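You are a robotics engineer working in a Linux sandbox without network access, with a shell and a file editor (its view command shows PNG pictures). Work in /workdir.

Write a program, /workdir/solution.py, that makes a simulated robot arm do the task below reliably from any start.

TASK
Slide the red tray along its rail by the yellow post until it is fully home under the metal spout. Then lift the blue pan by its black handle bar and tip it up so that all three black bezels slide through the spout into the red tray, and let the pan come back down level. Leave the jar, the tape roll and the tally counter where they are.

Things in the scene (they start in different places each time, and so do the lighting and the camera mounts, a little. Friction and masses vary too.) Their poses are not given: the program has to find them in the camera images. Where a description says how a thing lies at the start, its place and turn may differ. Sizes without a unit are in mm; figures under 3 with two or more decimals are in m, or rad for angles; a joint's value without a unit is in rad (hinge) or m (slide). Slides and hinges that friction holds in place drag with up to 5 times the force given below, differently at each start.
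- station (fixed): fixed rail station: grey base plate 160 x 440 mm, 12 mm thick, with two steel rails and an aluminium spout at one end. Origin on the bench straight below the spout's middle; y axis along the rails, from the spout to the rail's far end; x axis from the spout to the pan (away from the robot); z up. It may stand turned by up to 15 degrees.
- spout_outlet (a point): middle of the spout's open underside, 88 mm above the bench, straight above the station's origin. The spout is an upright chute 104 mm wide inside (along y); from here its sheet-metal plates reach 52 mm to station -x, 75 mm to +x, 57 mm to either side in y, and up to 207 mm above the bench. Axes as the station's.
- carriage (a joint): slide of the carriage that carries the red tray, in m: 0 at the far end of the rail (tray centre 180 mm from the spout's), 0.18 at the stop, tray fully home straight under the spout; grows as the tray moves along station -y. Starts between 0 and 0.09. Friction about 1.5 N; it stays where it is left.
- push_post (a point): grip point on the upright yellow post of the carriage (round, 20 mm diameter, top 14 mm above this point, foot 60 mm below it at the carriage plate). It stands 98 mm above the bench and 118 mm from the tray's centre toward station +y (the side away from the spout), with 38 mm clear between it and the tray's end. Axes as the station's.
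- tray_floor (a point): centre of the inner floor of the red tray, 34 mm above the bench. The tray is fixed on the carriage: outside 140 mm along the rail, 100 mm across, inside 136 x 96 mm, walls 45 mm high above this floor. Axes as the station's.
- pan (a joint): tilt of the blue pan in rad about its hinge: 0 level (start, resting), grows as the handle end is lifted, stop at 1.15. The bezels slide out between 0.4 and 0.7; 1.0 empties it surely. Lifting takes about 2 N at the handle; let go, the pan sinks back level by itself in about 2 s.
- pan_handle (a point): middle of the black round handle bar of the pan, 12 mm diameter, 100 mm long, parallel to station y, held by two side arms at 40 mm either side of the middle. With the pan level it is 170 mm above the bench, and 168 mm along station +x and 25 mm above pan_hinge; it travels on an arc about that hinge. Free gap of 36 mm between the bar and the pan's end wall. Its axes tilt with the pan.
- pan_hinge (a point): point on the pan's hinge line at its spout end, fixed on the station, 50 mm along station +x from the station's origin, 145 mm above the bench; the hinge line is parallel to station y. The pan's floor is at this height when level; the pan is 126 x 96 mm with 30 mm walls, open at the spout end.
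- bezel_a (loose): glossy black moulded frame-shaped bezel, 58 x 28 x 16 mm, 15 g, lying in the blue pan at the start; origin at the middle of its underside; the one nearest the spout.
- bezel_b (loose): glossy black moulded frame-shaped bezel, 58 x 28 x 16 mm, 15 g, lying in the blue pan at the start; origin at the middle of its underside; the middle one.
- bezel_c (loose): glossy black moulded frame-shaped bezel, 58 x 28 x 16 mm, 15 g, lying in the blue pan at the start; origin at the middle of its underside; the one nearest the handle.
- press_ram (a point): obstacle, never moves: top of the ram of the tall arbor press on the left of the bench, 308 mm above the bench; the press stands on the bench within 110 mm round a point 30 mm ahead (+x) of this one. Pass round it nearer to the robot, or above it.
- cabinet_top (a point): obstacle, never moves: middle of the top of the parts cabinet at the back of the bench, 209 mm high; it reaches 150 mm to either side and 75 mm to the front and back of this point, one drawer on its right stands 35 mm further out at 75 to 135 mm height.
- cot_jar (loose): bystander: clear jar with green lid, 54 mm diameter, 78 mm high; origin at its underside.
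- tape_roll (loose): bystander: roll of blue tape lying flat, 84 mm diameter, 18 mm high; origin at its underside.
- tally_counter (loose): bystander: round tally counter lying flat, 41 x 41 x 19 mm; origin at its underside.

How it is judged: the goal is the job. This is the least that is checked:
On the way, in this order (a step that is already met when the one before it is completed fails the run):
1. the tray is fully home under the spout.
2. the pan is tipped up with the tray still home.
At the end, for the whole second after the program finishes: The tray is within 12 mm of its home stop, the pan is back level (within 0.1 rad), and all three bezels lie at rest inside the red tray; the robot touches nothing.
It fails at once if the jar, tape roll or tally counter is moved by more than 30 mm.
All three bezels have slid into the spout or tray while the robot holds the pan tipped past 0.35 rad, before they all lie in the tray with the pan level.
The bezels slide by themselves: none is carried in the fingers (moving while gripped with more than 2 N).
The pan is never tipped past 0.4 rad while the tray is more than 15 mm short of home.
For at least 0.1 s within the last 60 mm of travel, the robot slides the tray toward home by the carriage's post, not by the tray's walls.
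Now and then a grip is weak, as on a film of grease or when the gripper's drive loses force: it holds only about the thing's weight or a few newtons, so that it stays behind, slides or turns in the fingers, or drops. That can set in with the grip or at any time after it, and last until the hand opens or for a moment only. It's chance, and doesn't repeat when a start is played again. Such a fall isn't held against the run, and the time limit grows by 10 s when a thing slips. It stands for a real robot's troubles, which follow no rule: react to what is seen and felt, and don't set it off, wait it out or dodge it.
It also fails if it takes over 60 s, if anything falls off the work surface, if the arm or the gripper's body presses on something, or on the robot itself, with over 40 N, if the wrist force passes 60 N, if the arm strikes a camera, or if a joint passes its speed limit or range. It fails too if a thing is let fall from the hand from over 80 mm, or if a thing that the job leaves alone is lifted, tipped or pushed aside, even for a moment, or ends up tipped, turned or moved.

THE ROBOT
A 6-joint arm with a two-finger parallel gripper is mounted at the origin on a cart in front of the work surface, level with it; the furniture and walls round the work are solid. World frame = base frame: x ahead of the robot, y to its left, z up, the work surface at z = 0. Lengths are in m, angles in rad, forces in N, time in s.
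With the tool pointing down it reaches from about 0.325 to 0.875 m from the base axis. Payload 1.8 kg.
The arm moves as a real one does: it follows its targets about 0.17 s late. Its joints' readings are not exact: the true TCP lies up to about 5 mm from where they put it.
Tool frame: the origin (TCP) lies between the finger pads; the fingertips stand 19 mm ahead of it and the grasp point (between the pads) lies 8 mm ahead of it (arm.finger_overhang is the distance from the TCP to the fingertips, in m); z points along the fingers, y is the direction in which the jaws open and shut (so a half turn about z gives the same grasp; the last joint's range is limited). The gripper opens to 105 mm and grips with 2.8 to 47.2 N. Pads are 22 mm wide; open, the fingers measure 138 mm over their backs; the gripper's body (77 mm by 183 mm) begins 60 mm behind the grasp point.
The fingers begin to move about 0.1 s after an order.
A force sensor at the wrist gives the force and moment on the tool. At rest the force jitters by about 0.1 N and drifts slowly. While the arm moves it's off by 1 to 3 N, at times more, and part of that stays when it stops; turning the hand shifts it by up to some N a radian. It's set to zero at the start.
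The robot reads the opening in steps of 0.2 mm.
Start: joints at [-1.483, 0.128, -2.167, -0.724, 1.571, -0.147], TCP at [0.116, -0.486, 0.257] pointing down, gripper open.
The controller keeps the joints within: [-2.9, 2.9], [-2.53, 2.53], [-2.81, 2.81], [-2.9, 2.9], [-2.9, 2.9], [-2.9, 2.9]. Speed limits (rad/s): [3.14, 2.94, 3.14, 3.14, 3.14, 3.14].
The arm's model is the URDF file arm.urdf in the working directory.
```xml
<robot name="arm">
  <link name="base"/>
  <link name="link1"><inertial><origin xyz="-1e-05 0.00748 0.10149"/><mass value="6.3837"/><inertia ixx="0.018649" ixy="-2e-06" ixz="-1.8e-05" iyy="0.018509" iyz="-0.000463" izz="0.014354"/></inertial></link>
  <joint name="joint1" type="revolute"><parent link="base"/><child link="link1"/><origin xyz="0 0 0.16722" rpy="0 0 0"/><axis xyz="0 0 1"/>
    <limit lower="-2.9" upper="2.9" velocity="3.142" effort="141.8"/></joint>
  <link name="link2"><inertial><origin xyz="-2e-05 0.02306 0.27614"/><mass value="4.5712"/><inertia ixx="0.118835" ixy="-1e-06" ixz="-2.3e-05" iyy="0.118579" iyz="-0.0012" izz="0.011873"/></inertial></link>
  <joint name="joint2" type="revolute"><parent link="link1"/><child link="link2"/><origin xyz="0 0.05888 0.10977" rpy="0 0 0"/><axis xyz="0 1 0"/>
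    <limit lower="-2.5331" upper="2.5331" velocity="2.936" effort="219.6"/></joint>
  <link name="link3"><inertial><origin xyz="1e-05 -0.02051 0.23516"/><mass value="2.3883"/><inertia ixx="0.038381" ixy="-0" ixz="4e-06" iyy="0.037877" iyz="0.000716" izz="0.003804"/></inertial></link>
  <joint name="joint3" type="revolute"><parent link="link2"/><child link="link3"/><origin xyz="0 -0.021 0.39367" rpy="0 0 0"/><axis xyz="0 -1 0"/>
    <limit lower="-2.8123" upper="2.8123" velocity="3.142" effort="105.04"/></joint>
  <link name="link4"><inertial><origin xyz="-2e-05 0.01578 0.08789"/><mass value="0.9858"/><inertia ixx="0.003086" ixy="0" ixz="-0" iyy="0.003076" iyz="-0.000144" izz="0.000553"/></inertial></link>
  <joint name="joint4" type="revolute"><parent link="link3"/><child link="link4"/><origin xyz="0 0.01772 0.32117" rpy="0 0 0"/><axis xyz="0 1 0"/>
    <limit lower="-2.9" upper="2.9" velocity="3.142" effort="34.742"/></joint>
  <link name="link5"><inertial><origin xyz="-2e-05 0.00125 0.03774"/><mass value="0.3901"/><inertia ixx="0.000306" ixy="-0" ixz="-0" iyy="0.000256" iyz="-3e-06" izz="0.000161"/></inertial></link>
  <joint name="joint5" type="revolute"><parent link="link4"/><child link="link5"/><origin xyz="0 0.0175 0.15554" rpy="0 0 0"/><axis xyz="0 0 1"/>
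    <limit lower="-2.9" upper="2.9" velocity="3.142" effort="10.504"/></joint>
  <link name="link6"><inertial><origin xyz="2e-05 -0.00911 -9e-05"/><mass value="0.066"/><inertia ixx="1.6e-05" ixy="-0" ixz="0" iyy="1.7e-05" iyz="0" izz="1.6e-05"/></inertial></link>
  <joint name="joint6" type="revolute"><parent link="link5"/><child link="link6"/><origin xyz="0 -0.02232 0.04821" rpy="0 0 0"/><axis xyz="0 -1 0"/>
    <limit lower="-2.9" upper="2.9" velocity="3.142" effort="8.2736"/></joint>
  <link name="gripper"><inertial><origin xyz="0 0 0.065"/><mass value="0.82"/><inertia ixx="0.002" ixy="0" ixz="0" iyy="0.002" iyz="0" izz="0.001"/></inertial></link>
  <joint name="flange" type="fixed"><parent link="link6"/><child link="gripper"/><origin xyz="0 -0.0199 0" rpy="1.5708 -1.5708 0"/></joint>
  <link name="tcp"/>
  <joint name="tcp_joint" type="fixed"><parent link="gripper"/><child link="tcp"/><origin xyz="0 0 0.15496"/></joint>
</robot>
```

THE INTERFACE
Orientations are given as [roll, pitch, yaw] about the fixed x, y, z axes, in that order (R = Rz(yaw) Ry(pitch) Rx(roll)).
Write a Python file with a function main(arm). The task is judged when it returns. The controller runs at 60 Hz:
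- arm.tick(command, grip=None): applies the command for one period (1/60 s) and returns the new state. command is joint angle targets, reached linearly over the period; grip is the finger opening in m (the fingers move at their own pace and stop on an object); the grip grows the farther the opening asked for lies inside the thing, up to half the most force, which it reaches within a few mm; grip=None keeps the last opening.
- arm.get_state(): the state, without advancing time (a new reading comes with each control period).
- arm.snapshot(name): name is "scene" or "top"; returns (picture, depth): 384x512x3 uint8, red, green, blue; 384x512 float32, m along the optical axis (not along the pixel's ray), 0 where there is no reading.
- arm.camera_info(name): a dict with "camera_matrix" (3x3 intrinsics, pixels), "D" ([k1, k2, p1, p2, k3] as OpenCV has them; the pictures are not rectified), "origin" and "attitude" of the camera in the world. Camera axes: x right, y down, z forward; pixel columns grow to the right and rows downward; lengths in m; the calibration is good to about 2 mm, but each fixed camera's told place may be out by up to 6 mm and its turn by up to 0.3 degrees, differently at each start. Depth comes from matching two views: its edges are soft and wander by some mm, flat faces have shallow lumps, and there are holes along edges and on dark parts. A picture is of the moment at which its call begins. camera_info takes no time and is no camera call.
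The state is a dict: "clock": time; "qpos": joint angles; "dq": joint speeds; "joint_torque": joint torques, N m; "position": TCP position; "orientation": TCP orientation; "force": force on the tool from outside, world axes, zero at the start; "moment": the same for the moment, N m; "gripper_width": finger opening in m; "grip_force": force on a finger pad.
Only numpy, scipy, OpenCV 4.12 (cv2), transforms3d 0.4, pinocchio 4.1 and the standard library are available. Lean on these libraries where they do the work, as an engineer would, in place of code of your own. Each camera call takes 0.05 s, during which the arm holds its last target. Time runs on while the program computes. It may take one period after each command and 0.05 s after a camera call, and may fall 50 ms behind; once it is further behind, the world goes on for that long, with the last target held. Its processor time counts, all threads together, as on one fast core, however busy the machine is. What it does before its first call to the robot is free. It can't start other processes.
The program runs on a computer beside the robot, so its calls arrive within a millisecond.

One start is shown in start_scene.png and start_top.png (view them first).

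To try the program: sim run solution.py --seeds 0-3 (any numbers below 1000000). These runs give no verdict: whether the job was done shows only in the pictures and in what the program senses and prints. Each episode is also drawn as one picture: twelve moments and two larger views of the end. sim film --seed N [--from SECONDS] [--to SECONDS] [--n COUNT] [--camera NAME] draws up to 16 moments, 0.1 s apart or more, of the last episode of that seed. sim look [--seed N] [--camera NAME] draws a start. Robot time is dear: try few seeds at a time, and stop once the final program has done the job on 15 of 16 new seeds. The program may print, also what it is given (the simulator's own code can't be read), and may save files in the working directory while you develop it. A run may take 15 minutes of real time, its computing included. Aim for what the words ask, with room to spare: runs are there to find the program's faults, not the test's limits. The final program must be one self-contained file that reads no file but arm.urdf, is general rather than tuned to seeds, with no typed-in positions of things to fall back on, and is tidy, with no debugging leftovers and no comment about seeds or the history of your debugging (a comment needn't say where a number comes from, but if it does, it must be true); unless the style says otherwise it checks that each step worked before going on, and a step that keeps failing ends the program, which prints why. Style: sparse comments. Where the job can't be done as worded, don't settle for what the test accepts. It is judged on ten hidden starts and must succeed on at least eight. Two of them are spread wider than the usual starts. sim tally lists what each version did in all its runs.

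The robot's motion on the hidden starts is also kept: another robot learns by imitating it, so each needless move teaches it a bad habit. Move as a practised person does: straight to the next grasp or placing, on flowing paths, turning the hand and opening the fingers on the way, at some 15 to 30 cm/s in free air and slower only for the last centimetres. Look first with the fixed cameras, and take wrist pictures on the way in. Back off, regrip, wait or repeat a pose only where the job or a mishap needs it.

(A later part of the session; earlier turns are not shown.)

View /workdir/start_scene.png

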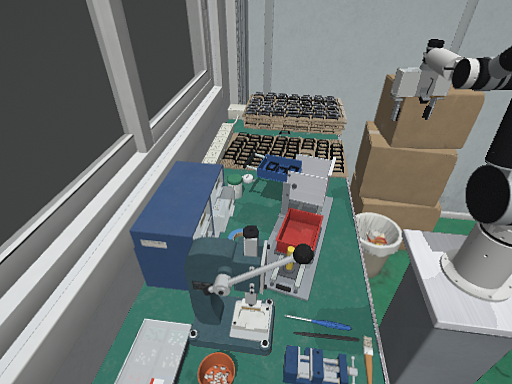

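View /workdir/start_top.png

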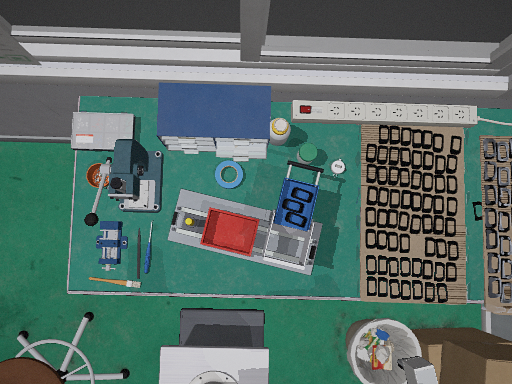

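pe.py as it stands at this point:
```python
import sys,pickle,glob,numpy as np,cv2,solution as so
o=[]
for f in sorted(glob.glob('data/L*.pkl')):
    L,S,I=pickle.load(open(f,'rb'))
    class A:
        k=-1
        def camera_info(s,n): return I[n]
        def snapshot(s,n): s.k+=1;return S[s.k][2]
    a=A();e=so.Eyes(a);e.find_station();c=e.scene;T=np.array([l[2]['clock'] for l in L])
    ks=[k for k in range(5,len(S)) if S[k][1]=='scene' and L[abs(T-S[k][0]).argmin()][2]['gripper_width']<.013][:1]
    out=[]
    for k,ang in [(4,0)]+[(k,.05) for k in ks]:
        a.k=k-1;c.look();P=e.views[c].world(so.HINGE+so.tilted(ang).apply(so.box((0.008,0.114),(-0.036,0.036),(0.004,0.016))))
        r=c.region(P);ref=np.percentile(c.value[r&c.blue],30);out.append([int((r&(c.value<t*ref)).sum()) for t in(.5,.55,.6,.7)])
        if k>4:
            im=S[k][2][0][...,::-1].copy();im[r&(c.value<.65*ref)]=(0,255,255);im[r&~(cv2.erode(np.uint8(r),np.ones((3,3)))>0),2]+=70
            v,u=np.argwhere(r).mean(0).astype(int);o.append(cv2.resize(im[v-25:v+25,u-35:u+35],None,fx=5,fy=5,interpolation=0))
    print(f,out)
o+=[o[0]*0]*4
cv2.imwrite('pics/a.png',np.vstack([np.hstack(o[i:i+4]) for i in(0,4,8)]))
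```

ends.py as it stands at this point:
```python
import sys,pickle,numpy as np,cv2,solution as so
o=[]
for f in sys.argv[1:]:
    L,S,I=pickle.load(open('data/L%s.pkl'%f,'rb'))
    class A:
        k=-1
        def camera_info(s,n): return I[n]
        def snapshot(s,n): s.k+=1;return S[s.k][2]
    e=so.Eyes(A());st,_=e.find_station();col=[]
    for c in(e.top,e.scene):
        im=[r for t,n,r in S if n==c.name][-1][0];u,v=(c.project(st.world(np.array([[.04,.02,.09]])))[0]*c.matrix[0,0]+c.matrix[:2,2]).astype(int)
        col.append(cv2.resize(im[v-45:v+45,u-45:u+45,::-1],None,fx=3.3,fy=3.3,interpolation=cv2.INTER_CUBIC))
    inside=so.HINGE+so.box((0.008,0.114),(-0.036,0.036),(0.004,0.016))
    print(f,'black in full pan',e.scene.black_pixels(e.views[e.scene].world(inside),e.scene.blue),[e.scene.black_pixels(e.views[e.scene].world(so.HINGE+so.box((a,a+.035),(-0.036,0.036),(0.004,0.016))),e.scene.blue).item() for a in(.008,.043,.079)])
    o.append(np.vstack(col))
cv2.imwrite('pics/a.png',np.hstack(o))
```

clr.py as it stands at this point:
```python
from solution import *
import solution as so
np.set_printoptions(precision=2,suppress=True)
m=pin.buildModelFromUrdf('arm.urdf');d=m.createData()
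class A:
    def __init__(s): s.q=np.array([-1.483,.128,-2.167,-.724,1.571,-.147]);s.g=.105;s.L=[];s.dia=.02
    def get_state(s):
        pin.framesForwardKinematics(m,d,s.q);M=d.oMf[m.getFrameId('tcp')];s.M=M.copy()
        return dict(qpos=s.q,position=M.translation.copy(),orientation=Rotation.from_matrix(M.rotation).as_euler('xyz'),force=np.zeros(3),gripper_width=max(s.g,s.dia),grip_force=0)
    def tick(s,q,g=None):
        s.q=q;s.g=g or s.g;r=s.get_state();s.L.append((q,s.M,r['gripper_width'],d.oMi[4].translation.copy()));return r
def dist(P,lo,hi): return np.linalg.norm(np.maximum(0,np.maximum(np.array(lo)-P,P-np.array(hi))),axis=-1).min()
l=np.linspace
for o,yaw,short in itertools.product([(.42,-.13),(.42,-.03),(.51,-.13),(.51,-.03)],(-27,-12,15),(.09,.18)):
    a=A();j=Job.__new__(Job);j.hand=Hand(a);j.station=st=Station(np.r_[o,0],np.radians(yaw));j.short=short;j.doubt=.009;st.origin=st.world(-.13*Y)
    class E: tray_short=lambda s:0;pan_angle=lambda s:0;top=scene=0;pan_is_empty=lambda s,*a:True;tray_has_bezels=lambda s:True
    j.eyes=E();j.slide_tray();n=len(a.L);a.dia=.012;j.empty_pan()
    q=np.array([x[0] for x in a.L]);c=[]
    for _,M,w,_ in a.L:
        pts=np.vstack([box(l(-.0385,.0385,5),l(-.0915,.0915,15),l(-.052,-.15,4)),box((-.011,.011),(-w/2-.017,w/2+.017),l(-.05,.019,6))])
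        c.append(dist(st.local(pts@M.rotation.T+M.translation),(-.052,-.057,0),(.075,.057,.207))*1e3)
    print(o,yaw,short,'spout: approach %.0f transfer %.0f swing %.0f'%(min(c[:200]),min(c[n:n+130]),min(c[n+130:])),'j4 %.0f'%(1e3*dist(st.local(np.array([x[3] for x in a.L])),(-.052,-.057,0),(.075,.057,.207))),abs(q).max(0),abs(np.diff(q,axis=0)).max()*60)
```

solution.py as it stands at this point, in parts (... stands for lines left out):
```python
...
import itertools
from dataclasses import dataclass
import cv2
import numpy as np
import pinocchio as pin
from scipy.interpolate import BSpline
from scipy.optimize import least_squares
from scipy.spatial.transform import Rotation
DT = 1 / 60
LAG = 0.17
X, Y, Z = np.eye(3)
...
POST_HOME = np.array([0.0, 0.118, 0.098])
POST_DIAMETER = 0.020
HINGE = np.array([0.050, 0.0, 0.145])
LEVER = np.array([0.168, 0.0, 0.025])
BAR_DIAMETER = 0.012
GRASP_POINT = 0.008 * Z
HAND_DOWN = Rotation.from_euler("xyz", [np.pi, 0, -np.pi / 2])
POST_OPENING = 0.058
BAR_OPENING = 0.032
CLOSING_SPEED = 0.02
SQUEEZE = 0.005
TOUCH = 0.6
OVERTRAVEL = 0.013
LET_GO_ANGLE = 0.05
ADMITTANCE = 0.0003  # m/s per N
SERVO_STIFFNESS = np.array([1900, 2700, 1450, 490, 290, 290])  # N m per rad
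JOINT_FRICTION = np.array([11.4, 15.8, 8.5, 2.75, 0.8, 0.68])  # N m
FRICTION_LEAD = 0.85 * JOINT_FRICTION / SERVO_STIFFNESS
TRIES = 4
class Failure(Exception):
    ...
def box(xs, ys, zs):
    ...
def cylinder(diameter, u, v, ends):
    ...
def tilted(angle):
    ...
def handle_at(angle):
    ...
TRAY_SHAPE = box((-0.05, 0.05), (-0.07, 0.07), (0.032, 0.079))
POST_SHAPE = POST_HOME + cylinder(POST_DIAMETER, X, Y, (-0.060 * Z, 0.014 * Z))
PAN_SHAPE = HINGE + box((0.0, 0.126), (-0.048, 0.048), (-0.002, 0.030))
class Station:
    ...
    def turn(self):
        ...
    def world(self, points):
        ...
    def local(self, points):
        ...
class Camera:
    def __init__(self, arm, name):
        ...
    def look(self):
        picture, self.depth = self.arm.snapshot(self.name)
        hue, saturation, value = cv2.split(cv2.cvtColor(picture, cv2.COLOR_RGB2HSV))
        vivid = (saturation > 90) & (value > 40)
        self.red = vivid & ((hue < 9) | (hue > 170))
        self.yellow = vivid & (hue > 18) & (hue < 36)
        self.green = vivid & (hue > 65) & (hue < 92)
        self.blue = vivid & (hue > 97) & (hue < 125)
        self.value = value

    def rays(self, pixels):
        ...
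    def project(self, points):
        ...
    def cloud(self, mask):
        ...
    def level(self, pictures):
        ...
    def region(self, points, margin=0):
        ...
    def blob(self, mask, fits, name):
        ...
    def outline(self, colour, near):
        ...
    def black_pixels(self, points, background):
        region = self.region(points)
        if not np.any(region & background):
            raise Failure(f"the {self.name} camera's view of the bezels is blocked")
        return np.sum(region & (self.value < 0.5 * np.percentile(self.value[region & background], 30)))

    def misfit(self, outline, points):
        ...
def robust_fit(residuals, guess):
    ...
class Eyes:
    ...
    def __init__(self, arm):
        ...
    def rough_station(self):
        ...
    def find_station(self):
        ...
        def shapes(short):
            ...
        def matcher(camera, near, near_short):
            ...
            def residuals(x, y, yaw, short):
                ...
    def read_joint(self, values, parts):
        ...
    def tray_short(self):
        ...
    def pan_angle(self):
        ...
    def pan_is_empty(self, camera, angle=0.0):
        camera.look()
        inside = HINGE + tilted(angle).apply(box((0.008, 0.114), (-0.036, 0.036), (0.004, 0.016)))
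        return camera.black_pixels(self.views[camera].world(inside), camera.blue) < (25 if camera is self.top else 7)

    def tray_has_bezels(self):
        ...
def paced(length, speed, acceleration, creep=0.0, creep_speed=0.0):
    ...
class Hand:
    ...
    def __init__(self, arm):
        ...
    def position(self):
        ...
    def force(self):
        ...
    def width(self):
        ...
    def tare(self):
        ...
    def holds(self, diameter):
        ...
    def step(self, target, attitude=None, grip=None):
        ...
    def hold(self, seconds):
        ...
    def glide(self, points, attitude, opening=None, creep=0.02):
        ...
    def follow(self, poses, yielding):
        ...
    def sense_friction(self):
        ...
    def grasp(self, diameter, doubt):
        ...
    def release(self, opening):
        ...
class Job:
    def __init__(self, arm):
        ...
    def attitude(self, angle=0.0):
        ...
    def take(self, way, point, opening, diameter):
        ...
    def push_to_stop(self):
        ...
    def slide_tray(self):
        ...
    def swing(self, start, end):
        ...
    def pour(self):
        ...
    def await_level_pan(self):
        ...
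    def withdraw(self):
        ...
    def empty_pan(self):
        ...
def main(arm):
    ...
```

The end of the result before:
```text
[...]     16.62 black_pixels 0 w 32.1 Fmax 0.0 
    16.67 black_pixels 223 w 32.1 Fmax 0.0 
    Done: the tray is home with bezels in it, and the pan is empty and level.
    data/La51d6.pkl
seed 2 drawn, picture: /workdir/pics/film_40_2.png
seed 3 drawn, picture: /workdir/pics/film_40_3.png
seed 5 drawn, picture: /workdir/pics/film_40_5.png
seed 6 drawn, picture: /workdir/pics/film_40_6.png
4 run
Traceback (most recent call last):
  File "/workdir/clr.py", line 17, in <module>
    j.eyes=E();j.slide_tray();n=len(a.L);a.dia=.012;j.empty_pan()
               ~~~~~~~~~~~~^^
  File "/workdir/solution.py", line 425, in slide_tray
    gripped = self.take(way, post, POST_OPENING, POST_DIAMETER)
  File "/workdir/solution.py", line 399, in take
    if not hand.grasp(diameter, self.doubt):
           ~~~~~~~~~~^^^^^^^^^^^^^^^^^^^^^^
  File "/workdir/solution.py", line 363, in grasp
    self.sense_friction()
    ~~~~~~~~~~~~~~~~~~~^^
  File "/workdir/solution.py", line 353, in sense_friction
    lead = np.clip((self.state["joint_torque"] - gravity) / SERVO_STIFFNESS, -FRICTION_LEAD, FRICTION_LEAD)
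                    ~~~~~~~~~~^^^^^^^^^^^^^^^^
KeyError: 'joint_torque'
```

```bash
cd /workdir; sed -i 's/return dict(qpos/return dict(joint_torque=pin.computeGeneralizedGravity(m,d,s.q).copy(),qpos/' clr.py; python clr.py | cut -c1-70; cat > pe2.py <<'E'
import sys,pickle,glob,numpy as np,cv2,solution as so
o=[]
for f in sorted(glob.glob('data/L*.pkl')):
    L,S,I=pickle.load(open(f,'rb'))
    class A:
        k=-1
        def camera_info(s,n): return I[n]
        def snapshot(s,n): s.k+=1;return S[s.k][2]
    a=A();e=so.Eyes(a);e.find_station();out=[]
    for c,k0 in((e.top,0),(e.scene,4)):
      for k in [k0]+[k for k in range(5,len(S)) if S[k][1]==c.name][-1:]:
        a.k=k-1;c.look();P=e.views[c].world(so.HINGE+so.box((0.008,0.114),(-0.036,0.036),(0.004,0.016)))
        im=S[k][2][0].astype(int);ch=im.max(2)-im.min(2)
        r=c.region(P);ref=np.percentile(c.value[r&c.blue],30);rc=np.percentile(ch[r&c.blue],30);sat=ch/np.maximum(c.value,1);rs=np.median(sat[r&c.blue])
        out.append([int(x.sum()) for x in(r&(c.value<.5*ref),r&(c.value<.7*ref)&(ch<.35*rc),r&(c.value<.7*ref)&(sat<.7*rs))])
        if c is e.top and ('3c18' in f or 'fbd' in f):
            im=S[k][2][0][...,::-1].copy();v,u=np.argwhere(r).mean(0).astype(int);o.append(cv2.resize(im[v-35:v+35,u-35:u+35],None,fx=5,fy=5,interpolation=0))
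    print(f,out)
cv2.imwrite('pics/a.png',np.hstack(o))
E
python pe2.py
```

View /workdir/pics/a.png

```text
(0.42, -0.13) -27 0.09 spout: approach 25 transfer 10 swing 43 j4 117 
(0.42, -0.13) -27 0.18 spout: approach 31 transfer 10 swing 43 j4 117 
(0.42, -0.13) -12 0.09 spout: approach 24 transfer 10 swing 43 j4 119 
(0.42, -0.13) -12 0.18 spout: approach 34 transfer 10 swing 43 j4 119 
(0.42, -0.13) 15 0.09 spout: approach 61 transfer 9 swing 45 j4 138 [1
(0.42, -0.13) 15 0.18 spout: approach 103 transfer 9 swing 45 j4 138 [
(0.42, -0.03) -27 0.09 spout: approach 19 transfer 10 swing 44 j4 115 
(0.42, -0.03) -27 0.18 spout: approach 28 transfer 10 swing 44 j4 115 
(0.42, -0.03) -12 0.09 spout: approach 21 transfer 10 swing 43 j4 118 
(0.42, -0.03) -12 0.18 spout: approach 31 transfer 10 swing 43 j4 118 
(0.42, -0.03) 15 0.09 spout: approach 47 transfer 9 swing 44 j4 125 [1
(0.42, -0.03) 15 0.18 spout: approach 88 transfer 9 swing 44 j4 125 [1
(0.51, -0.13) -27 0.09 spout: approach 21 transfer 10 swing 43 j4 116 
(0.51, -0.13) -27 0.18 spout: approach 30 transfer 10 swing 43 j4 116 
(0.51, -0.13) -12 0.09 spout: approach 26 transfer 10 swing 44 j4 118 
(0.51, -0.13) -12 0.18 spout: approach 53 transfer 10 swing 44 j4 118 
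(0.51, -0.13) 15 0.09 spout: approach 77 transfer 10 swing 46 j4 129 [
(0.51, -0.13) 15 0.18 spout: approach 124 transfer 10 swing 46 j4 129 
(0.51, -0.03) -27 0.09 spout: approach 16 transfer 10 swing 43 j4 113 
(0.51, -0.03) -27 0.18 spout: approach 26 transfer 10 swing 43 j4 113 
(0.51, -0.03) -12 0.09 spout: approach 19 transfer 10 swing 43 j4 117 
(0.51, -0.03) -12 0.18 spout: approach 36 transfer 10 swing 43 j4 117 
(0.51, -0.03) 15 0.09 spout: approach 63 transfer 10 swing 45 j4 122 [
(0.51, -0.03) 15 0.18 spout: approach 112 transfer 10 swing 45 j4 122 
data/L0638e.pkl [[389, 354, 250], [0, 0, 0], [84, 85, 65], [1, 2, 2]]
data/L11126.pkl [[410, 344, 223], [0, 0, 0], [38, 41, 26], [1, 2, 2]]
data/L35479.pkl [[442, 399, 224], [0, 0, 0], [47, 65, 72], [0, 2, 2]]
data/L3c18c.pkl [[393, 361, 248], [35, 0, 0], [62, 69, 47], [0, 2, 2]]
data/L42709.pkl [[378, 357, 322], [0, 0, 0], [64, 80, 83], [1, 3, 3]]
data/L63a8d.pkl [[414, 371, 236], [44, 66, 67], [61, 72, 75]]
data/L6e533.pkl [[332, 321, 238], [0, 0, 0], [32, 35, 26], [1, 3, 3]]
data/La51d6.pkl [[334, 348, 343], [0, 0, 0], [50, 84, 82], [0, 3, 3]]
data/Lb5ddb.pkl [[358, 353, 276], [0, 0, 0], [70, 70, 48], [0, 2, 2]]
data/Lc2145.pkl [[415, 386, 267], [0, 0, 0], [60, 81, 89], [0, 0, 0]]
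data/Lcaff1.pkl [[400, 382, 247], [0, 0, 0], [68, 108, 118], [0, 2, 2]]
data/Lfbd61.pkl [[377, 339, 241], [0, 0, 0], [77, 74, 44], [1, 3, 3]]
```

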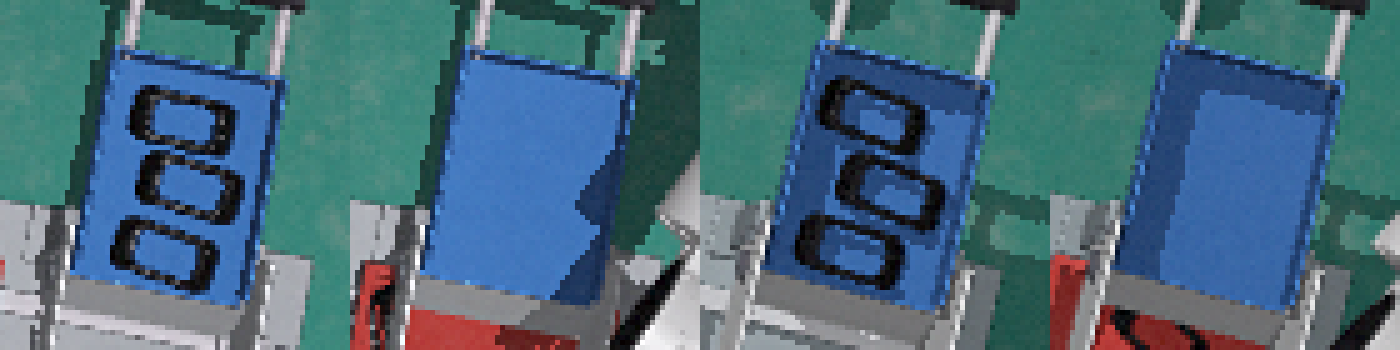

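```bash
cd /workdir; python - <<'E'
s=open('solution.py').read()
def rep(a,b):
    global s
    assert s.count(a)==1,a
    s=s.replace(a,b)
rep("        self.value = value\n","        self.value, self.chroma = value, value * (saturation / 255)\n")
rep("        return np.sum(region & (self.value < 0.5 * np.percentile(self.value[region & background], 30)))\n",
"""        dark = self.value < 0.7 * np.percentile(self.value[region & background], 30)
        colourless = self.chroma < 0.35 * np.percentile(self.chroma[region & background], 30)
        return np.sum(region & dark & colourless)
""")
rep("< (25 if camera is self.top else 7)","< 10")
open('solution.py','w').write(s)
i=open('inj.txt').read()
i=i.replace("[99,.7,99,0.]","[99]*4").replace("[.4,.9,.65,1.4]","[.85,1.,1.45,2.6]").replace("s.weak+.0002","s.weak+.0012")
open('inj.txt','w').write(i)
E
cat solution.py wrap.txt inj.txt > inj.py; sim run inj.py --seeds 2,3,5 | grep -v -e release -e grasp -e find_st| awk '!/pan_angle/||n++%3==0'; cat solution.py
```

```text
seed 2: stopped at 0.00 s: the program stopped with an error, or used up its computing time (0.0 s)
  peaks (forces smoothed over 0.04 s; joint_speed as a share of its limit): {'wrist_N': 0.0, 'joint_speed': 0.0}
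  printed:
    /workdir/inj.py:536: SyntaxWarning: 'int' object is not subscriptable; perhaps you missed a comma?
      plan={0.02:[99]*4[mode],0.012:[.85,1.,1.45,2.6][mode]};print('inject',plan)
    Traceback (most recent call last):
      File "/workdir/inj.py", line 536, in main
        plan={0.02:[99]*4[mode],0.012:[.85,1.,1.45,2.6][mode]};print('inject',plan)
                        ~^^^^^^
    TypeError: 'int' object is not subscriptable
seed 3: stopped at 0.00 s: the program stopped with an error, or used up its computing time (0.0 s)
  peaks (forces smoothed over 0.04 s; joint_speed as a share of its limit): {'wrist_N': 0.0, 'joint_speed': 0.0}
  printed:
    /workdir/inj.py:536: SyntaxWarning: 'int' object is not subscriptable; perhaps you missed a comma?
      plan={0.02:[99]*4[mode],0.012:[.85,1.,1.45,2.6][mode]};print('inject',plan)
    Traceback (most recent call last):
      File "/workdir/inj.py", line 536, in main
        plan={0.02:[99]*4[mode],0.012:[.85,1.,1.45,2.6][mode]};print('inject',plan)
                        ~^^^^^^
    TypeError: 'int' object is not subscriptable
seed 5: stopped at 0.00 s: the program stopped with an error, or used up its computing time (0.0 s)
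  peaks (forces smoothed over 0.04 s; joint_speed as a share of its limit): {'wrist_N': 0.0, 'joint_speed': 0.0}
  printed:
    /workdir/inj.py:536: SyntaxWarning: 'int' object is not subscriptable; perhaps you missed a comma?
      plan={0.02:[99]*4[mode],0.012:[.85,1.,1.45,2.6][mode]};print('inject',plan)
    Traceback (most recent call last):
      File "/workdir/inj.py", line 536, in main
        plan={0.02:[99]*4[mode],0.012:[.85,1.,1.45,2.6][mode]};print('inject',plan)
                        ~^^^^^^
    TypeError: 'int' object is not subscriptable
3 run
"""Slide the tray home by its post, then tip the pan's bezels into it."""
import itertools
from dataclasses import dataclass

import cv2
import numpy as np
import pinocchio as pin
from scipy.interpolate import BSpline
from scipy.optimize import least_squares
from scipy.spatial.transform import Rotation

DT = 1 / 60
LAG = 0.17
X, Y, Z = np.eye(3)

# Dimensions in the station's frame.
POST_HOME = np.array([0.0, 0.118, 0.098])
POST_DIAMETER = 0.020
HINGE = np.array([0.050, 0.0, 0.145])
LEVER = np.array([0.168, 0.0, 0.025])
BAR_DIAMETER = 0.012

GRASP_POINT = 0.008 * Z
HAND_DOWN = Rotation.from_euler("xyz", [np.pi, 0, -np.pi / 2])
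POST_OPENING = 0.058
BAR_OPENING = 0.032
CLOSING_SPEED = 0.02
SQUEEZE = 0.005
TOUCH = 0.6
OVERTRAVEL = 0.013
LET_GO_ANGLE = 0.05
ADMITTANCE = 0.0003  # m/s per N
SERVO_STIFFNESS = np.array([1900, 2700, 1450, 490, 290, 290])  # N m per rad
JOINT_FRICTION = np.array([11.4, 15.8, 8.5, 2.75, 0.8, 0.68])  # N m
FRICTION_LEAD = 0.85 * JOINT_FRICTION / SERVO_STIFFNESS
TRIES = 4


class Failure(Exception):
    pass


def box(xs, ys, zs):
    return np.array(list(itertools.product(xs, ys, zs)))


def cylinder(diameter, u, v, ends):
    turn = np.linspace(0, 2 * np.pi, 16, endpoint=False)[:, None]
    ring = diameter / 2 * (np.cos(turn) * u + np.sin(turn) * v)
    return np.vstack([ring + end for end in ends])


def tilted(angle):
    return Rotation.from_rotvec(-angle * Y)


def handle_at(angle):
    return HINGE + tilted(angle).apply(LEVER)


TRAY_SHAPE = box((-0.05, 0.05), (-0.07, 0.07), (0.032, 0.079))
POST_SHAPE = POST_HOME + cylinder(POST_DIAMETER, X, Y, (-0.060 * Z, 0.014 * Z))
PAN_SHAPE = HINGE + box((0.0, 0.126), (-0.048, 0.048), (-0.002, 0.030))


@dataclass
class Station:
    origin: np.ndarray
    yaw: float

    @property
    def turn(self):
        return Rotation.from_rotvec(self.yaw * Z)

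    def world(self, points):
        return self.origin + self.turn.apply(points)

    def local(self, points):
        return self.turn.apply(points - self.origin, inverse=True)


class Camera:
    def __init__(self, arm, name):
        info = arm.camera_info(name)
        self.arm, self.name = arm, name
        self.matrix, self.distortion = np.array(info["camera_matrix"]), np.array(info["D"])
        self.origin = np.array(info["origin"])
        self.axes = Rotation.from_euler("xyz", info["attitude"]).as_matrix()

    def look(self):
        picture, self.depth = self.arm.snapshot(self.name)
        hue, saturation, value = cv2.split(cv2.cvtColor(picture, cv2.COLOR_RGB2HSV))
        vivid = (saturation > 90) & (value > 40)
        self.red = vivid & ((hue < 9) | (hue > 170))
        self.yellow = vivid & (hue > 18) & (hue < 36)
        self.green = vivid & (hue > 65) & (hue < 92)
        self.blue = vivid & (hue > 97) & (hue < 125)
        self.value, self.chroma = value, value * (saturation / 255)

    def rays(self, pixels):
        flat = cv2.undistortPoints(pixels.astype(float)[:, None], self.matrix, self.distortion)
        return np.empty((0, 2)) if flat is None else flat[:, 0]

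    def project(self, points):
        seen = (points - self.origin) @ self.axes
        return seen[:, :2] / seen[:, 2:]

    def cloud(self, mask):
        rows, columns = np.nonzero(mask & (self.depth > 0))
        rays = np.c_[self.rays(np.c_[columns, rows]), np.ones(len(rows))]
        return self.origin + (rays * self.depth[rows, columns, None]) @ self.axes.T

    def level(self, pictures):
        """Correct the told tilt and height so that the green bench mat lies at z = 0."""
        mat = []
        for _ in range(pictures):
            self.look()
            mat.append(self.cloud(cv2.erode(np.uint8(self.green), np.ones((7, 7))) > 0))
        mat = np.vstack(mat)
        mat = mat[abs(mat[:, 2]) < 0.025] - self.origin * (1, 1, 0)
        if len(mat) < 1000:
            raise Failure(f"the {self.name} camera does not see the bench")
        a, b, height = np.linalg.lstsq(np.c_[mat[:, :2], np.ones(len(mat))], mat[:, 2], rcond=None)[0]
        self.axes = Rotation.from_rotvec([-b, a, 0]).as_matrix() @ self.axes
        self.origin[2] -= height

    def region(self, points, margin=0):
        """Mask of the pixels that the hull of the world points covers."""
        pixels = cv2.projectPoints((points - self.origin) @ self.axes, np.zeros(3), np.zeros(3),
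                                   self.matrix, self.distortion)[0]
        mask = np.zeros(self.depth.shape, np.uint8)
        cv2.fillConvexPoly(mask, cv2.convexHull(np.int32(pixels.round())), 1)
        return cv2.dilate(mask, np.ones((2 * margin + 1,) * 2)) > 0

    def blob(self, mask, fits, name):
        """The middle, in the world, of the largest patch of the mask whose middle fits."""
        _, labels, stats, _ = cv2.connectedComponentsWithStats(np.uint8(mask))
        areas = stats[1:, cv2.CC_STAT_AREA]
        for label in np.argsort(-areas)[:np.sum(areas >= 15)] + 1:
            points = self.cloud(labels == label)
            if len(points) and fits(np.median(points, axis=0)):
                return np.median(points, axis=0)
        raise Failure(f"the {self.name} camera does not see the {name}")

    def outline(self, colour, near):
        """Rays through the outer edges of the patches of a colour near the world points."""
        mask = getattr(self, colour) & self.region(near, 10)
        solid = np.zeros(mask.shape, np.uint8)
        cv2.drawContours(solid, cv2.findContours(np.uint8(mask), cv2.RETR_EXTERNAL, cv2.CHAIN_APPROX_NONE)[0], -1, 1, -1)
        edges = [np.argwhere(np.diff(solid, axis=k)) + 0.5 * np.eye(2)[k] for k in (0, 1)]
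        return self.rays(np.vstack(edges)[:, ::-1])

    def black_pixels(self, points, background):
        region = self.region(points)
        if not np.any(region & background):
            raise Failure(f"the {self.name} camera's view of the bezels is blocked")
        dark = self.value < 0.7 * np.percentile(self.value[region & background], 30)
        colourless = self.chroma < 0.35 * np.percentile(self.chroma[region & background], 30)
        return np.sum(region & dark & colourless)

    def misfit(self, outline, points):
        """Pixels by which each outline point lies outside the hull of the world points."""
        flat = self.project(points)
        hull = flat[cv2.convexHull(np.float32(flat), returnPoints=False)[:, 0]]
        normals = (np.roll(hull, -1, axis=0) - hull)[:, ::-1] * (1, -1)
        normals /= np.linalg.norm(normals, axis=1, keepdims=True)
        return self.matrix[0, 0] * (outline @ normals.T - (hull * normals).sum(axis=1)).max(axis=1)


def robust_fit(residuals, guess):
    for loss, scale in (("soft_l1", 1.0), ("cauchy", 0.6)):
        fit = least_squares(residuals, guess, loss=loss, f_scale=scale, x_scale=0.01, ftol=1e-4, max_nfev=25)
        guess = fit.x
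    if np.median(abs(fit.fun)) > 1.5:
        raise Failure("the outlines in the picture do not match the station")
    return fit.x


class Eyes:
    """Both fixed cameras. Each keeps its own estimate of the station, so that its mounting error cancels later."""

    def __init__(self, arm):
        self.top, self.scene = Camera(arm, "top"), Camera(arm, "scene")
        self.top.level(3)
        self.scene.level(2)
        self.views = {}

    def rough_station(self):
        top = self.top
        tray = top.blob(top.red, lambda p: 0.02 < p[2] < 0.09, "tray")
        pan = top.blob(top.blue, lambda p: 0.12 < p[2] < 0.185 and np.linalg.norm(p - tray) < 0.3, "pan")
        post = top.blob(top.yellow, lambda p: p[2] > 0.03 and np.linalg.norm(p - tray) < 0.16, "post")
        pan_middle = PAN_SHAPE.mean(axis=0) * X
        dx, dy, _ = post - pan
        yaw = np.arctan2(dy, dx) - np.arccos(-pan_middle[0] / np.hypot(dx, dy))
        station = Station(pan * (1, 1, 0) - Rotation.from_rotvec(yaw * Z).apply(pan_middle), yaw)
        return station, station.local(post)[1] - POST_HOME[1]

    def find_station(self):
        """The station's pose, and how far the tray is short of home."""
        def shapes(short):
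            return {"red": TRAY_SHAPE + short * Y, "yellow": POST_SHAPE + short * Y, "blue": PAN_SHAPE}

        def matcher(camera, near, near_short):
            outlines = {colour: camera.outline(colour, near.world(shape)) for colour, shape in shapes(near_short).items()}

            def residuals(x, y, yaw, short):
                station = Station(np.array([x, y, 0]), yaw)
                return np.concatenate([camera.misfit(outlines[colour], station.world(shape))
                                       for colour, shape in shapes(short).items()])
            return residuals

        rough, short = self.rough_station()
        from_top = matcher(self.top, rough, short)
        x, y, yaw, short = robust_fit(lambda p: from_top(*p), [*rough.origin[:2], rough.yaw, short])
        self.views[self.top] = Station(np.array([x, y, 0]), yaw)
        from_scene = matcher(self.scene, self.views[self.top], short)
        x, y = robust_fit(lambda p: from_scene(*p, yaw, short), [x, y])
        self.views[self.scene] = Station(np.array([x, y, 0]), yaw)
        return Station(np.mean([view.origin for view in self.views.values()], axis=0), yaw), short

    def read_joint(self, values, parts):
        """The joint value at which the parts {colour: shape for a value} best match the scene picture."""
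        camera, station = self.scene, self.views[self.scene]
        camera.look()
        score = np.zeros(len(values))
        for colour, shape_at in parts.items():
            shapes = [station.world(shape_at(value)) for value in values]
            outline = camera.outline(colour, np.vstack(shapes))
            score += [np.exp(-camera.misfit(outline, shape) ** 2).sum() for shape in shapes]
        if score.max() < 20:
            raise Failure("the scene camera has lost sight of the station")
        return values[score.argmax()]

    def tray_short(self):
        return self.read_joint(np.arange(-0.01, 0.19, 0.002),
                               {"red": lambda s: TRAY_SHAPE + s * Y, "yellow": lambda s: POST_SHAPE + s * Y})

    def pan_angle(self):
        return self.read_joint(np.arange(0, 1.15, 0.025), {"blue": lambda a: HINGE + tilted(a).apply(PAN_SHAPE - HINGE)})

    def pan_is_empty(self, camera, angle=0.0):
        camera.look()
        inside = HINGE + tilted(angle).apply(box((0.008, 0.114), (-0.036, 0.036), (0.004, 0.016)))
        return camera.black_pixels(self.views[camera].world(inside), camera.blue) < 10

    def tray_has_bezels(self):
        self.top.look()
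        return self.top.black_pixels(self.views[self.top].world(TRAY_SHAPE * (0.9, 0.9, 1)), self.top.red) > 40


def paced(length, speed, acceleration, creep=0.0, creep_speed=0.0):
    """Distance covered at each period of a smooth move that slows down for its last `creep` metres."""
    s = np.linspace(0, max(length, 1e-4), 400)
    left = s[-1] - s
    v = np.minimum(speed, np.sqrt(2 * acceleration * np.minimum(s, left)))
    v = np.minimum(v, np.sqrt(creep_speed ** 2 + 2 * acceleration * np.maximum(left - creep, 0)))
    t = np.r_[0, np.cumsum(2 * np.diff(s) / (v[1:] + v[:-1]))]
    steps = np.diff(np.interp(np.arange(0, t[-1] + DT, DT), t, s))
    return np.cumsum(np.convolve(steps, np.full(7, 1 / 7)))


class Hand:
    """Cartesian control of the grasp point between the pads."""

    def __init__(self, arm):
        self.model = pin.buildModelFromUrdf("arm.urdf")
        self.data = self.model.createData()
        self.tcp = self.model.getFrameId("tcp")
        self.arm = arm
        self.state = arm.get_state()
        self.joints = np.array(self.state["qpos"])
        self.target = self.position
        self.attitude = Rotation.from_euler("xyz", self.state["orientation"])
        self.bias = np.zeros(3)
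        self.lead = np.zeros(6)
        self.trimmed = np.zeros(6)

    @property
    def position(self):
        return self.state["position"] + Rotation.from_euler("xyz", self.state["orientation"]).apply(GRASP_POINT)

    @property
    def force(self):
        return self.state["force"] - self.bias

    @property
    def width(self):
        return self.state["gripper_width"]

    def tare(self):
        self.bias = np.array(self.state["force"])

    def holds(self, diameter):
        return abs(self.width - diameter) < 0.003

    def step(self, target, attitude=None, grip=None):
        self.target = target
        if attitude is not None:
            self.attitude = attitude
        goal = pin.SE3(self.attitude.as_matrix(), target - self.attitude.apply(GRASP_POINT))
        joints = self.joints.copy()
        for _ in range(3):
            jacobian = pin.computeFrameJacobian(self.model, self.data, joints, self.tcp)
            pin.framesForwardKinematics(self.model, self.data, joints)
            joints += np.linalg.solve(jacobian, pin.log6(self.data.oMf[self.tcp].actInv(goal)).vector)
        change = joints - self.joints
        if (np.any(abs(change) > 0.9 * DT * self.model.velocityLimit)
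                or np.any(abs(joints) > self.model.upperPositionLimit - 0.03)):
            raise Failure("the path is beyond the arm's joint limits")
        self.joints = joints
        # The servos trim out joint friction in free air, but not in contact.
        self.lead = np.clip(self.lead + 15 * change, -FRICTION_LEAD, FRICTION_LEAD)
        if self.state["grip_force"] < TOUCH:
            self.trimmed += (self.lead - self.trimmed) * DT / 0.2
        self.state = self.arm.tick(joints + self.lead - self.trimmed, grip)

    def hold(self, seconds):
        for _ in range(round(seconds / DT)):
            self.step(self.target)

    def glide(self, points, attitude, opening=None, creep=0.02):
        """Move through free air to the last point, on a spline that rounds off the others."""
        points = np.vstack([self.target, *points])
        degree = min(3, len(points) - 1)
        knots = np.pad(np.linspace(0, 1, len(points) - degree + 1), degree, mode="edge")
        curve = BSpline(knots, points, degree)
        u = np.linspace(0, 1, 400)
        along = np.r_[0, np.cumsum(np.linalg.norm(np.diff(curve(u), axis=0), axis=1))]
        start, turn = self.attitude, (attitude * self.attitude.inv()).as_rotvec()
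        length = max(along[-1], 0.4 * np.linalg.norm(turn))
        distances = paced(length, 0.28, 0.6, creep, 0.07)
        self.tare()
        for distance in distances:
            done = distance / distances[-1]
            turned = Rotation.from_rotvec(np.sin(np.pi / 2 * min(1, done / 0.9)) ** 2 * turn)
            self.step(curve(np.interp(done * along[-1], along, u)), turned * start, opening if done > 0.4 else None)
            if np.linalg.norm(self.force) > 20:
                raise Failure("the hand ran into something")

    def follow(self, poses, yielding):
        """Track poses with a guided part in the hand, giving way to force along the yielding tool axes."""
        offset = np.zeros(3)
        for target, attitude in poses:
            force = self.attitude.apply(self.force, inverse=True) * yielding
            offset += DT * ADMITTANCE * (force - np.clip(force, -2, 2))
            self.step(target + attitude.apply(offset), attitude)
            if np.linalg.norm(self.force) > 45:
                raise Failure("the gripped part is jammed")
            yield

    def sense_friction(self):
        """With the arm at rest in free air, read from the torques how each joint leans on its friction."""
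        gravity = pin.computeGeneralizedGravity(self.model, self.data, self.joints)
        lead = np.clip((self.state["joint_torque"] - gravity) / SERVO_STIFFNESS, -FRICTION_LEAD, FRICTION_LEAD)
        self.trimmed += lead - self.lead
        self.lead = lead

    def grasp(self, diameter, doubt):
        """Close on a part that cannot move sideways; if one finger touches first, centre the hand on it."""
        jaw, opening = self.attitude.apply(Y), diameter + 2 * doubt
        for _ in range(TRIES):
            while opening > diameter - SQUEEZE and self.state["grip_force"] < TOUCH:
                self.tare()
                self.sense_friction()
                opening -= CLOSING_SPEED * DT
                self.step(self.target, grip=opening)
            gap = self.width - diameter
            if gap < 0.0013:
                self.step(self.target, grip=diameter - SQUEEZE)
                self.hold(0.08)
                return self.holds(diameter)
            opening = self.width
            shift = (self.position - self.target) @ jaw + np.sign(self.force @ jaw) * gap / 2
            self.step(self.target + shift * jaw, grip=opening + 0.001)
            self.hold(0.22)
        return False

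    def release(self, opening):
        for _ in range(round(1.5 / DT)):
            self.step(self.target, grip=opening)
            if self.width > 0.6 * opening:
                return
        raise Failure("the gripper does not open")


class Job:
    def __init__(self, arm):
        self.hand = Hand(arm)
        self.eyes = Eyes(arm)
        self.station, self.short = self.eyes.find_station()
        self.doubt = 0.009

    def attitude(self, angle=0.0):
        return self.station.turn * tilted(angle) * HAND_DOWN

    def take(self, way, point, opening, diameter):
        """Go to a part and grip it. The centred grip corrects the station's place along its x axis."""
        hand, station = self.hand, self.station
        hand.glide(station.world([*way, point]), self.attitude(), opening)
        if not hand.grasp(diameter, self.doubt):
            return False
        station.origin = station.world((station.local(hand.position) - point) * X)
        self.doubt = 0.006
        return True

    def push_to_stop(self):
        """Slide the gripped post toward home. True if the stop is felt."""
        hand = self.hand
        start, home = hand.target, self.station.turn.apply(-Y)
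        distances = paced(self.short + OVERTRAVEL, 0.15, 0.35, OVERTRAVEL + 0.004, 0.018)
        drag = []
        for _ in hand.follow(((start + d * home, hand.attitude) for d in distances), Y + Z):
            drag.append(-hand.force @ home)
            near = (hand.position - start) @ home > self.short - 0.012
            if drag[-1] > 25 or near and drag[-1] > max(np.median(drag[-40:]) + 5, 9):
                hand.target = hand.position
                return True
            if not hand.holds(POST_DIAMETER):
                break
        return False

    def slide_tray(self):
        post = POST_HOME + self.short * Y
        way = [post + (-0.06, 0.0, 0.18), post + 0.09 * Z]
        for _ in range(TRIES):
            gripped = self.take(way, post, POST_OPENING, POST_DIAMETER)
            stopped = gripped and self.push_to_stop()
            self.hand.release(POST_OPENING)
            before, self.short = self.short, self.eyes.tray_short()
            if self.short < (0.009 if stopped else 0.003):
                return
            if not gripped and abs(self.short - before) > 0.005:
                # The pads' edges squeezed the post out, toward the side on which it really stood.
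                self.station.origin = self.station.world(0.008 * np.sign(self.short - before) * Y)
            print(f"The tray is {1000 * self.short:.0f} mm short of home.")
            post, way = POST_HOME + self.short * Y, []
        raise Failure("the tray does not reach its stop")

    def swing(self, start, end):
        """Carry the gripped bar along its arc, the hand turning with the pan. False if the bar is lost."""
        hand, station = self.hand, self.station
        radius = np.linalg.norm(LEVER)
        angles = start + np.sign(end - start) * paced(abs(end - start) * radius, 0.12, 0.3) / radius
        offset = hand.attitude.apply(hand.target - station.world(handle_at(start)), inverse=True)
        poses = ((station.world(handle_at(a)) + self.attitude(a).apply(offset), self.attitude(a)) for a in angles)
        for _ in hand.follow(poses, X + Y):
            if not hand.holds(BAR_DIAMETER):
                return False
        hand.hold(LAG)
        return hand.holds(BAR_DIAMETER)

    def pour(self):
        """Tip the gripped pan and lower it; once more, and farther, if a bezel stays in it. False if the bar is lost."""
        for start, top in ((0.0, 1.02), (LET_GO_ANGLE, 1.08)):
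            if not (self.swing(start, top) and self.swing(top, LET_GO_ANGLE)):
                print("The handle slipped out of the fingers.")
                return False
            if self.eyes.pan_is_empty(self.eyes.scene, LET_GO_ANGLE):
                break
        return True

    def await_level_pan(self):
        for _ in range(40):
            if self.eyes.pan_angle() < 0.06:
                return
            self.hand.hold(0.07)
        raise Failure("the pan does not come back level")

    def withdraw(self):
        """Lift off the bar and to the side, which opens the top camera's view of the pan and the tray."""
        above = np.r_[self.hand.target[:2], max(self.hand.target[2], handle_at(0)[2] + 0.06)]
        aside = self.station.world(handle_at(0) + (0, -0.13, 0.06))
        self.hand.glide([above, aside], self.attitude(), creep=0)
        self.hand.hold(LAG)

    def empty_pan(self):
        eyes, bar = self.eyes, handle_at(0)
        descent = [bar + (0.004, 0, 0.075), bar + (0.004, 0, 0.04)]
        way = [POST_HOME + (0, 0.008, 0.08), POST_HOME + (0.09, 0.008, 0.14), *descent]
        for _ in range(TRIES):
            poured = self.take(way, bar, BAR_OPENING, BAR_DIAMETER) and self.pour()
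            self.hand.release(BAR_OPENING)
            self.await_level_pan()
            way = [bar + 0.6 * (self.hand.target[2] - bar[2]) * Z]
            if poured or eyes.pan_is_empty(eyes.scene):
                self.withdraw()
                if eyes.pan_is_empty(eyes.top):
                    return
                way = descent
            if eyes.tray_short() > 0.011:
                raise Failure("the tray has left its stop")
        raise Failure("bezels stay in the pan")


def main(arm):
    try:
        job = Job(arm)
        job.slide_tray()
        job.empty_pan()
        if not job.eyes.tray_has_bezels():
            raise Failure("the pan is empty, but no bezels are seen in the tray")
        print("Done: the tray is home with bezels in it, and the pan is empty and level.")
    except Failure as failure:
        print("Stopped:", failure)
        state = arm.get_state()
        arm.tick(state["qpos"], max(state["gripper_width"], BAR_OPENING))
```

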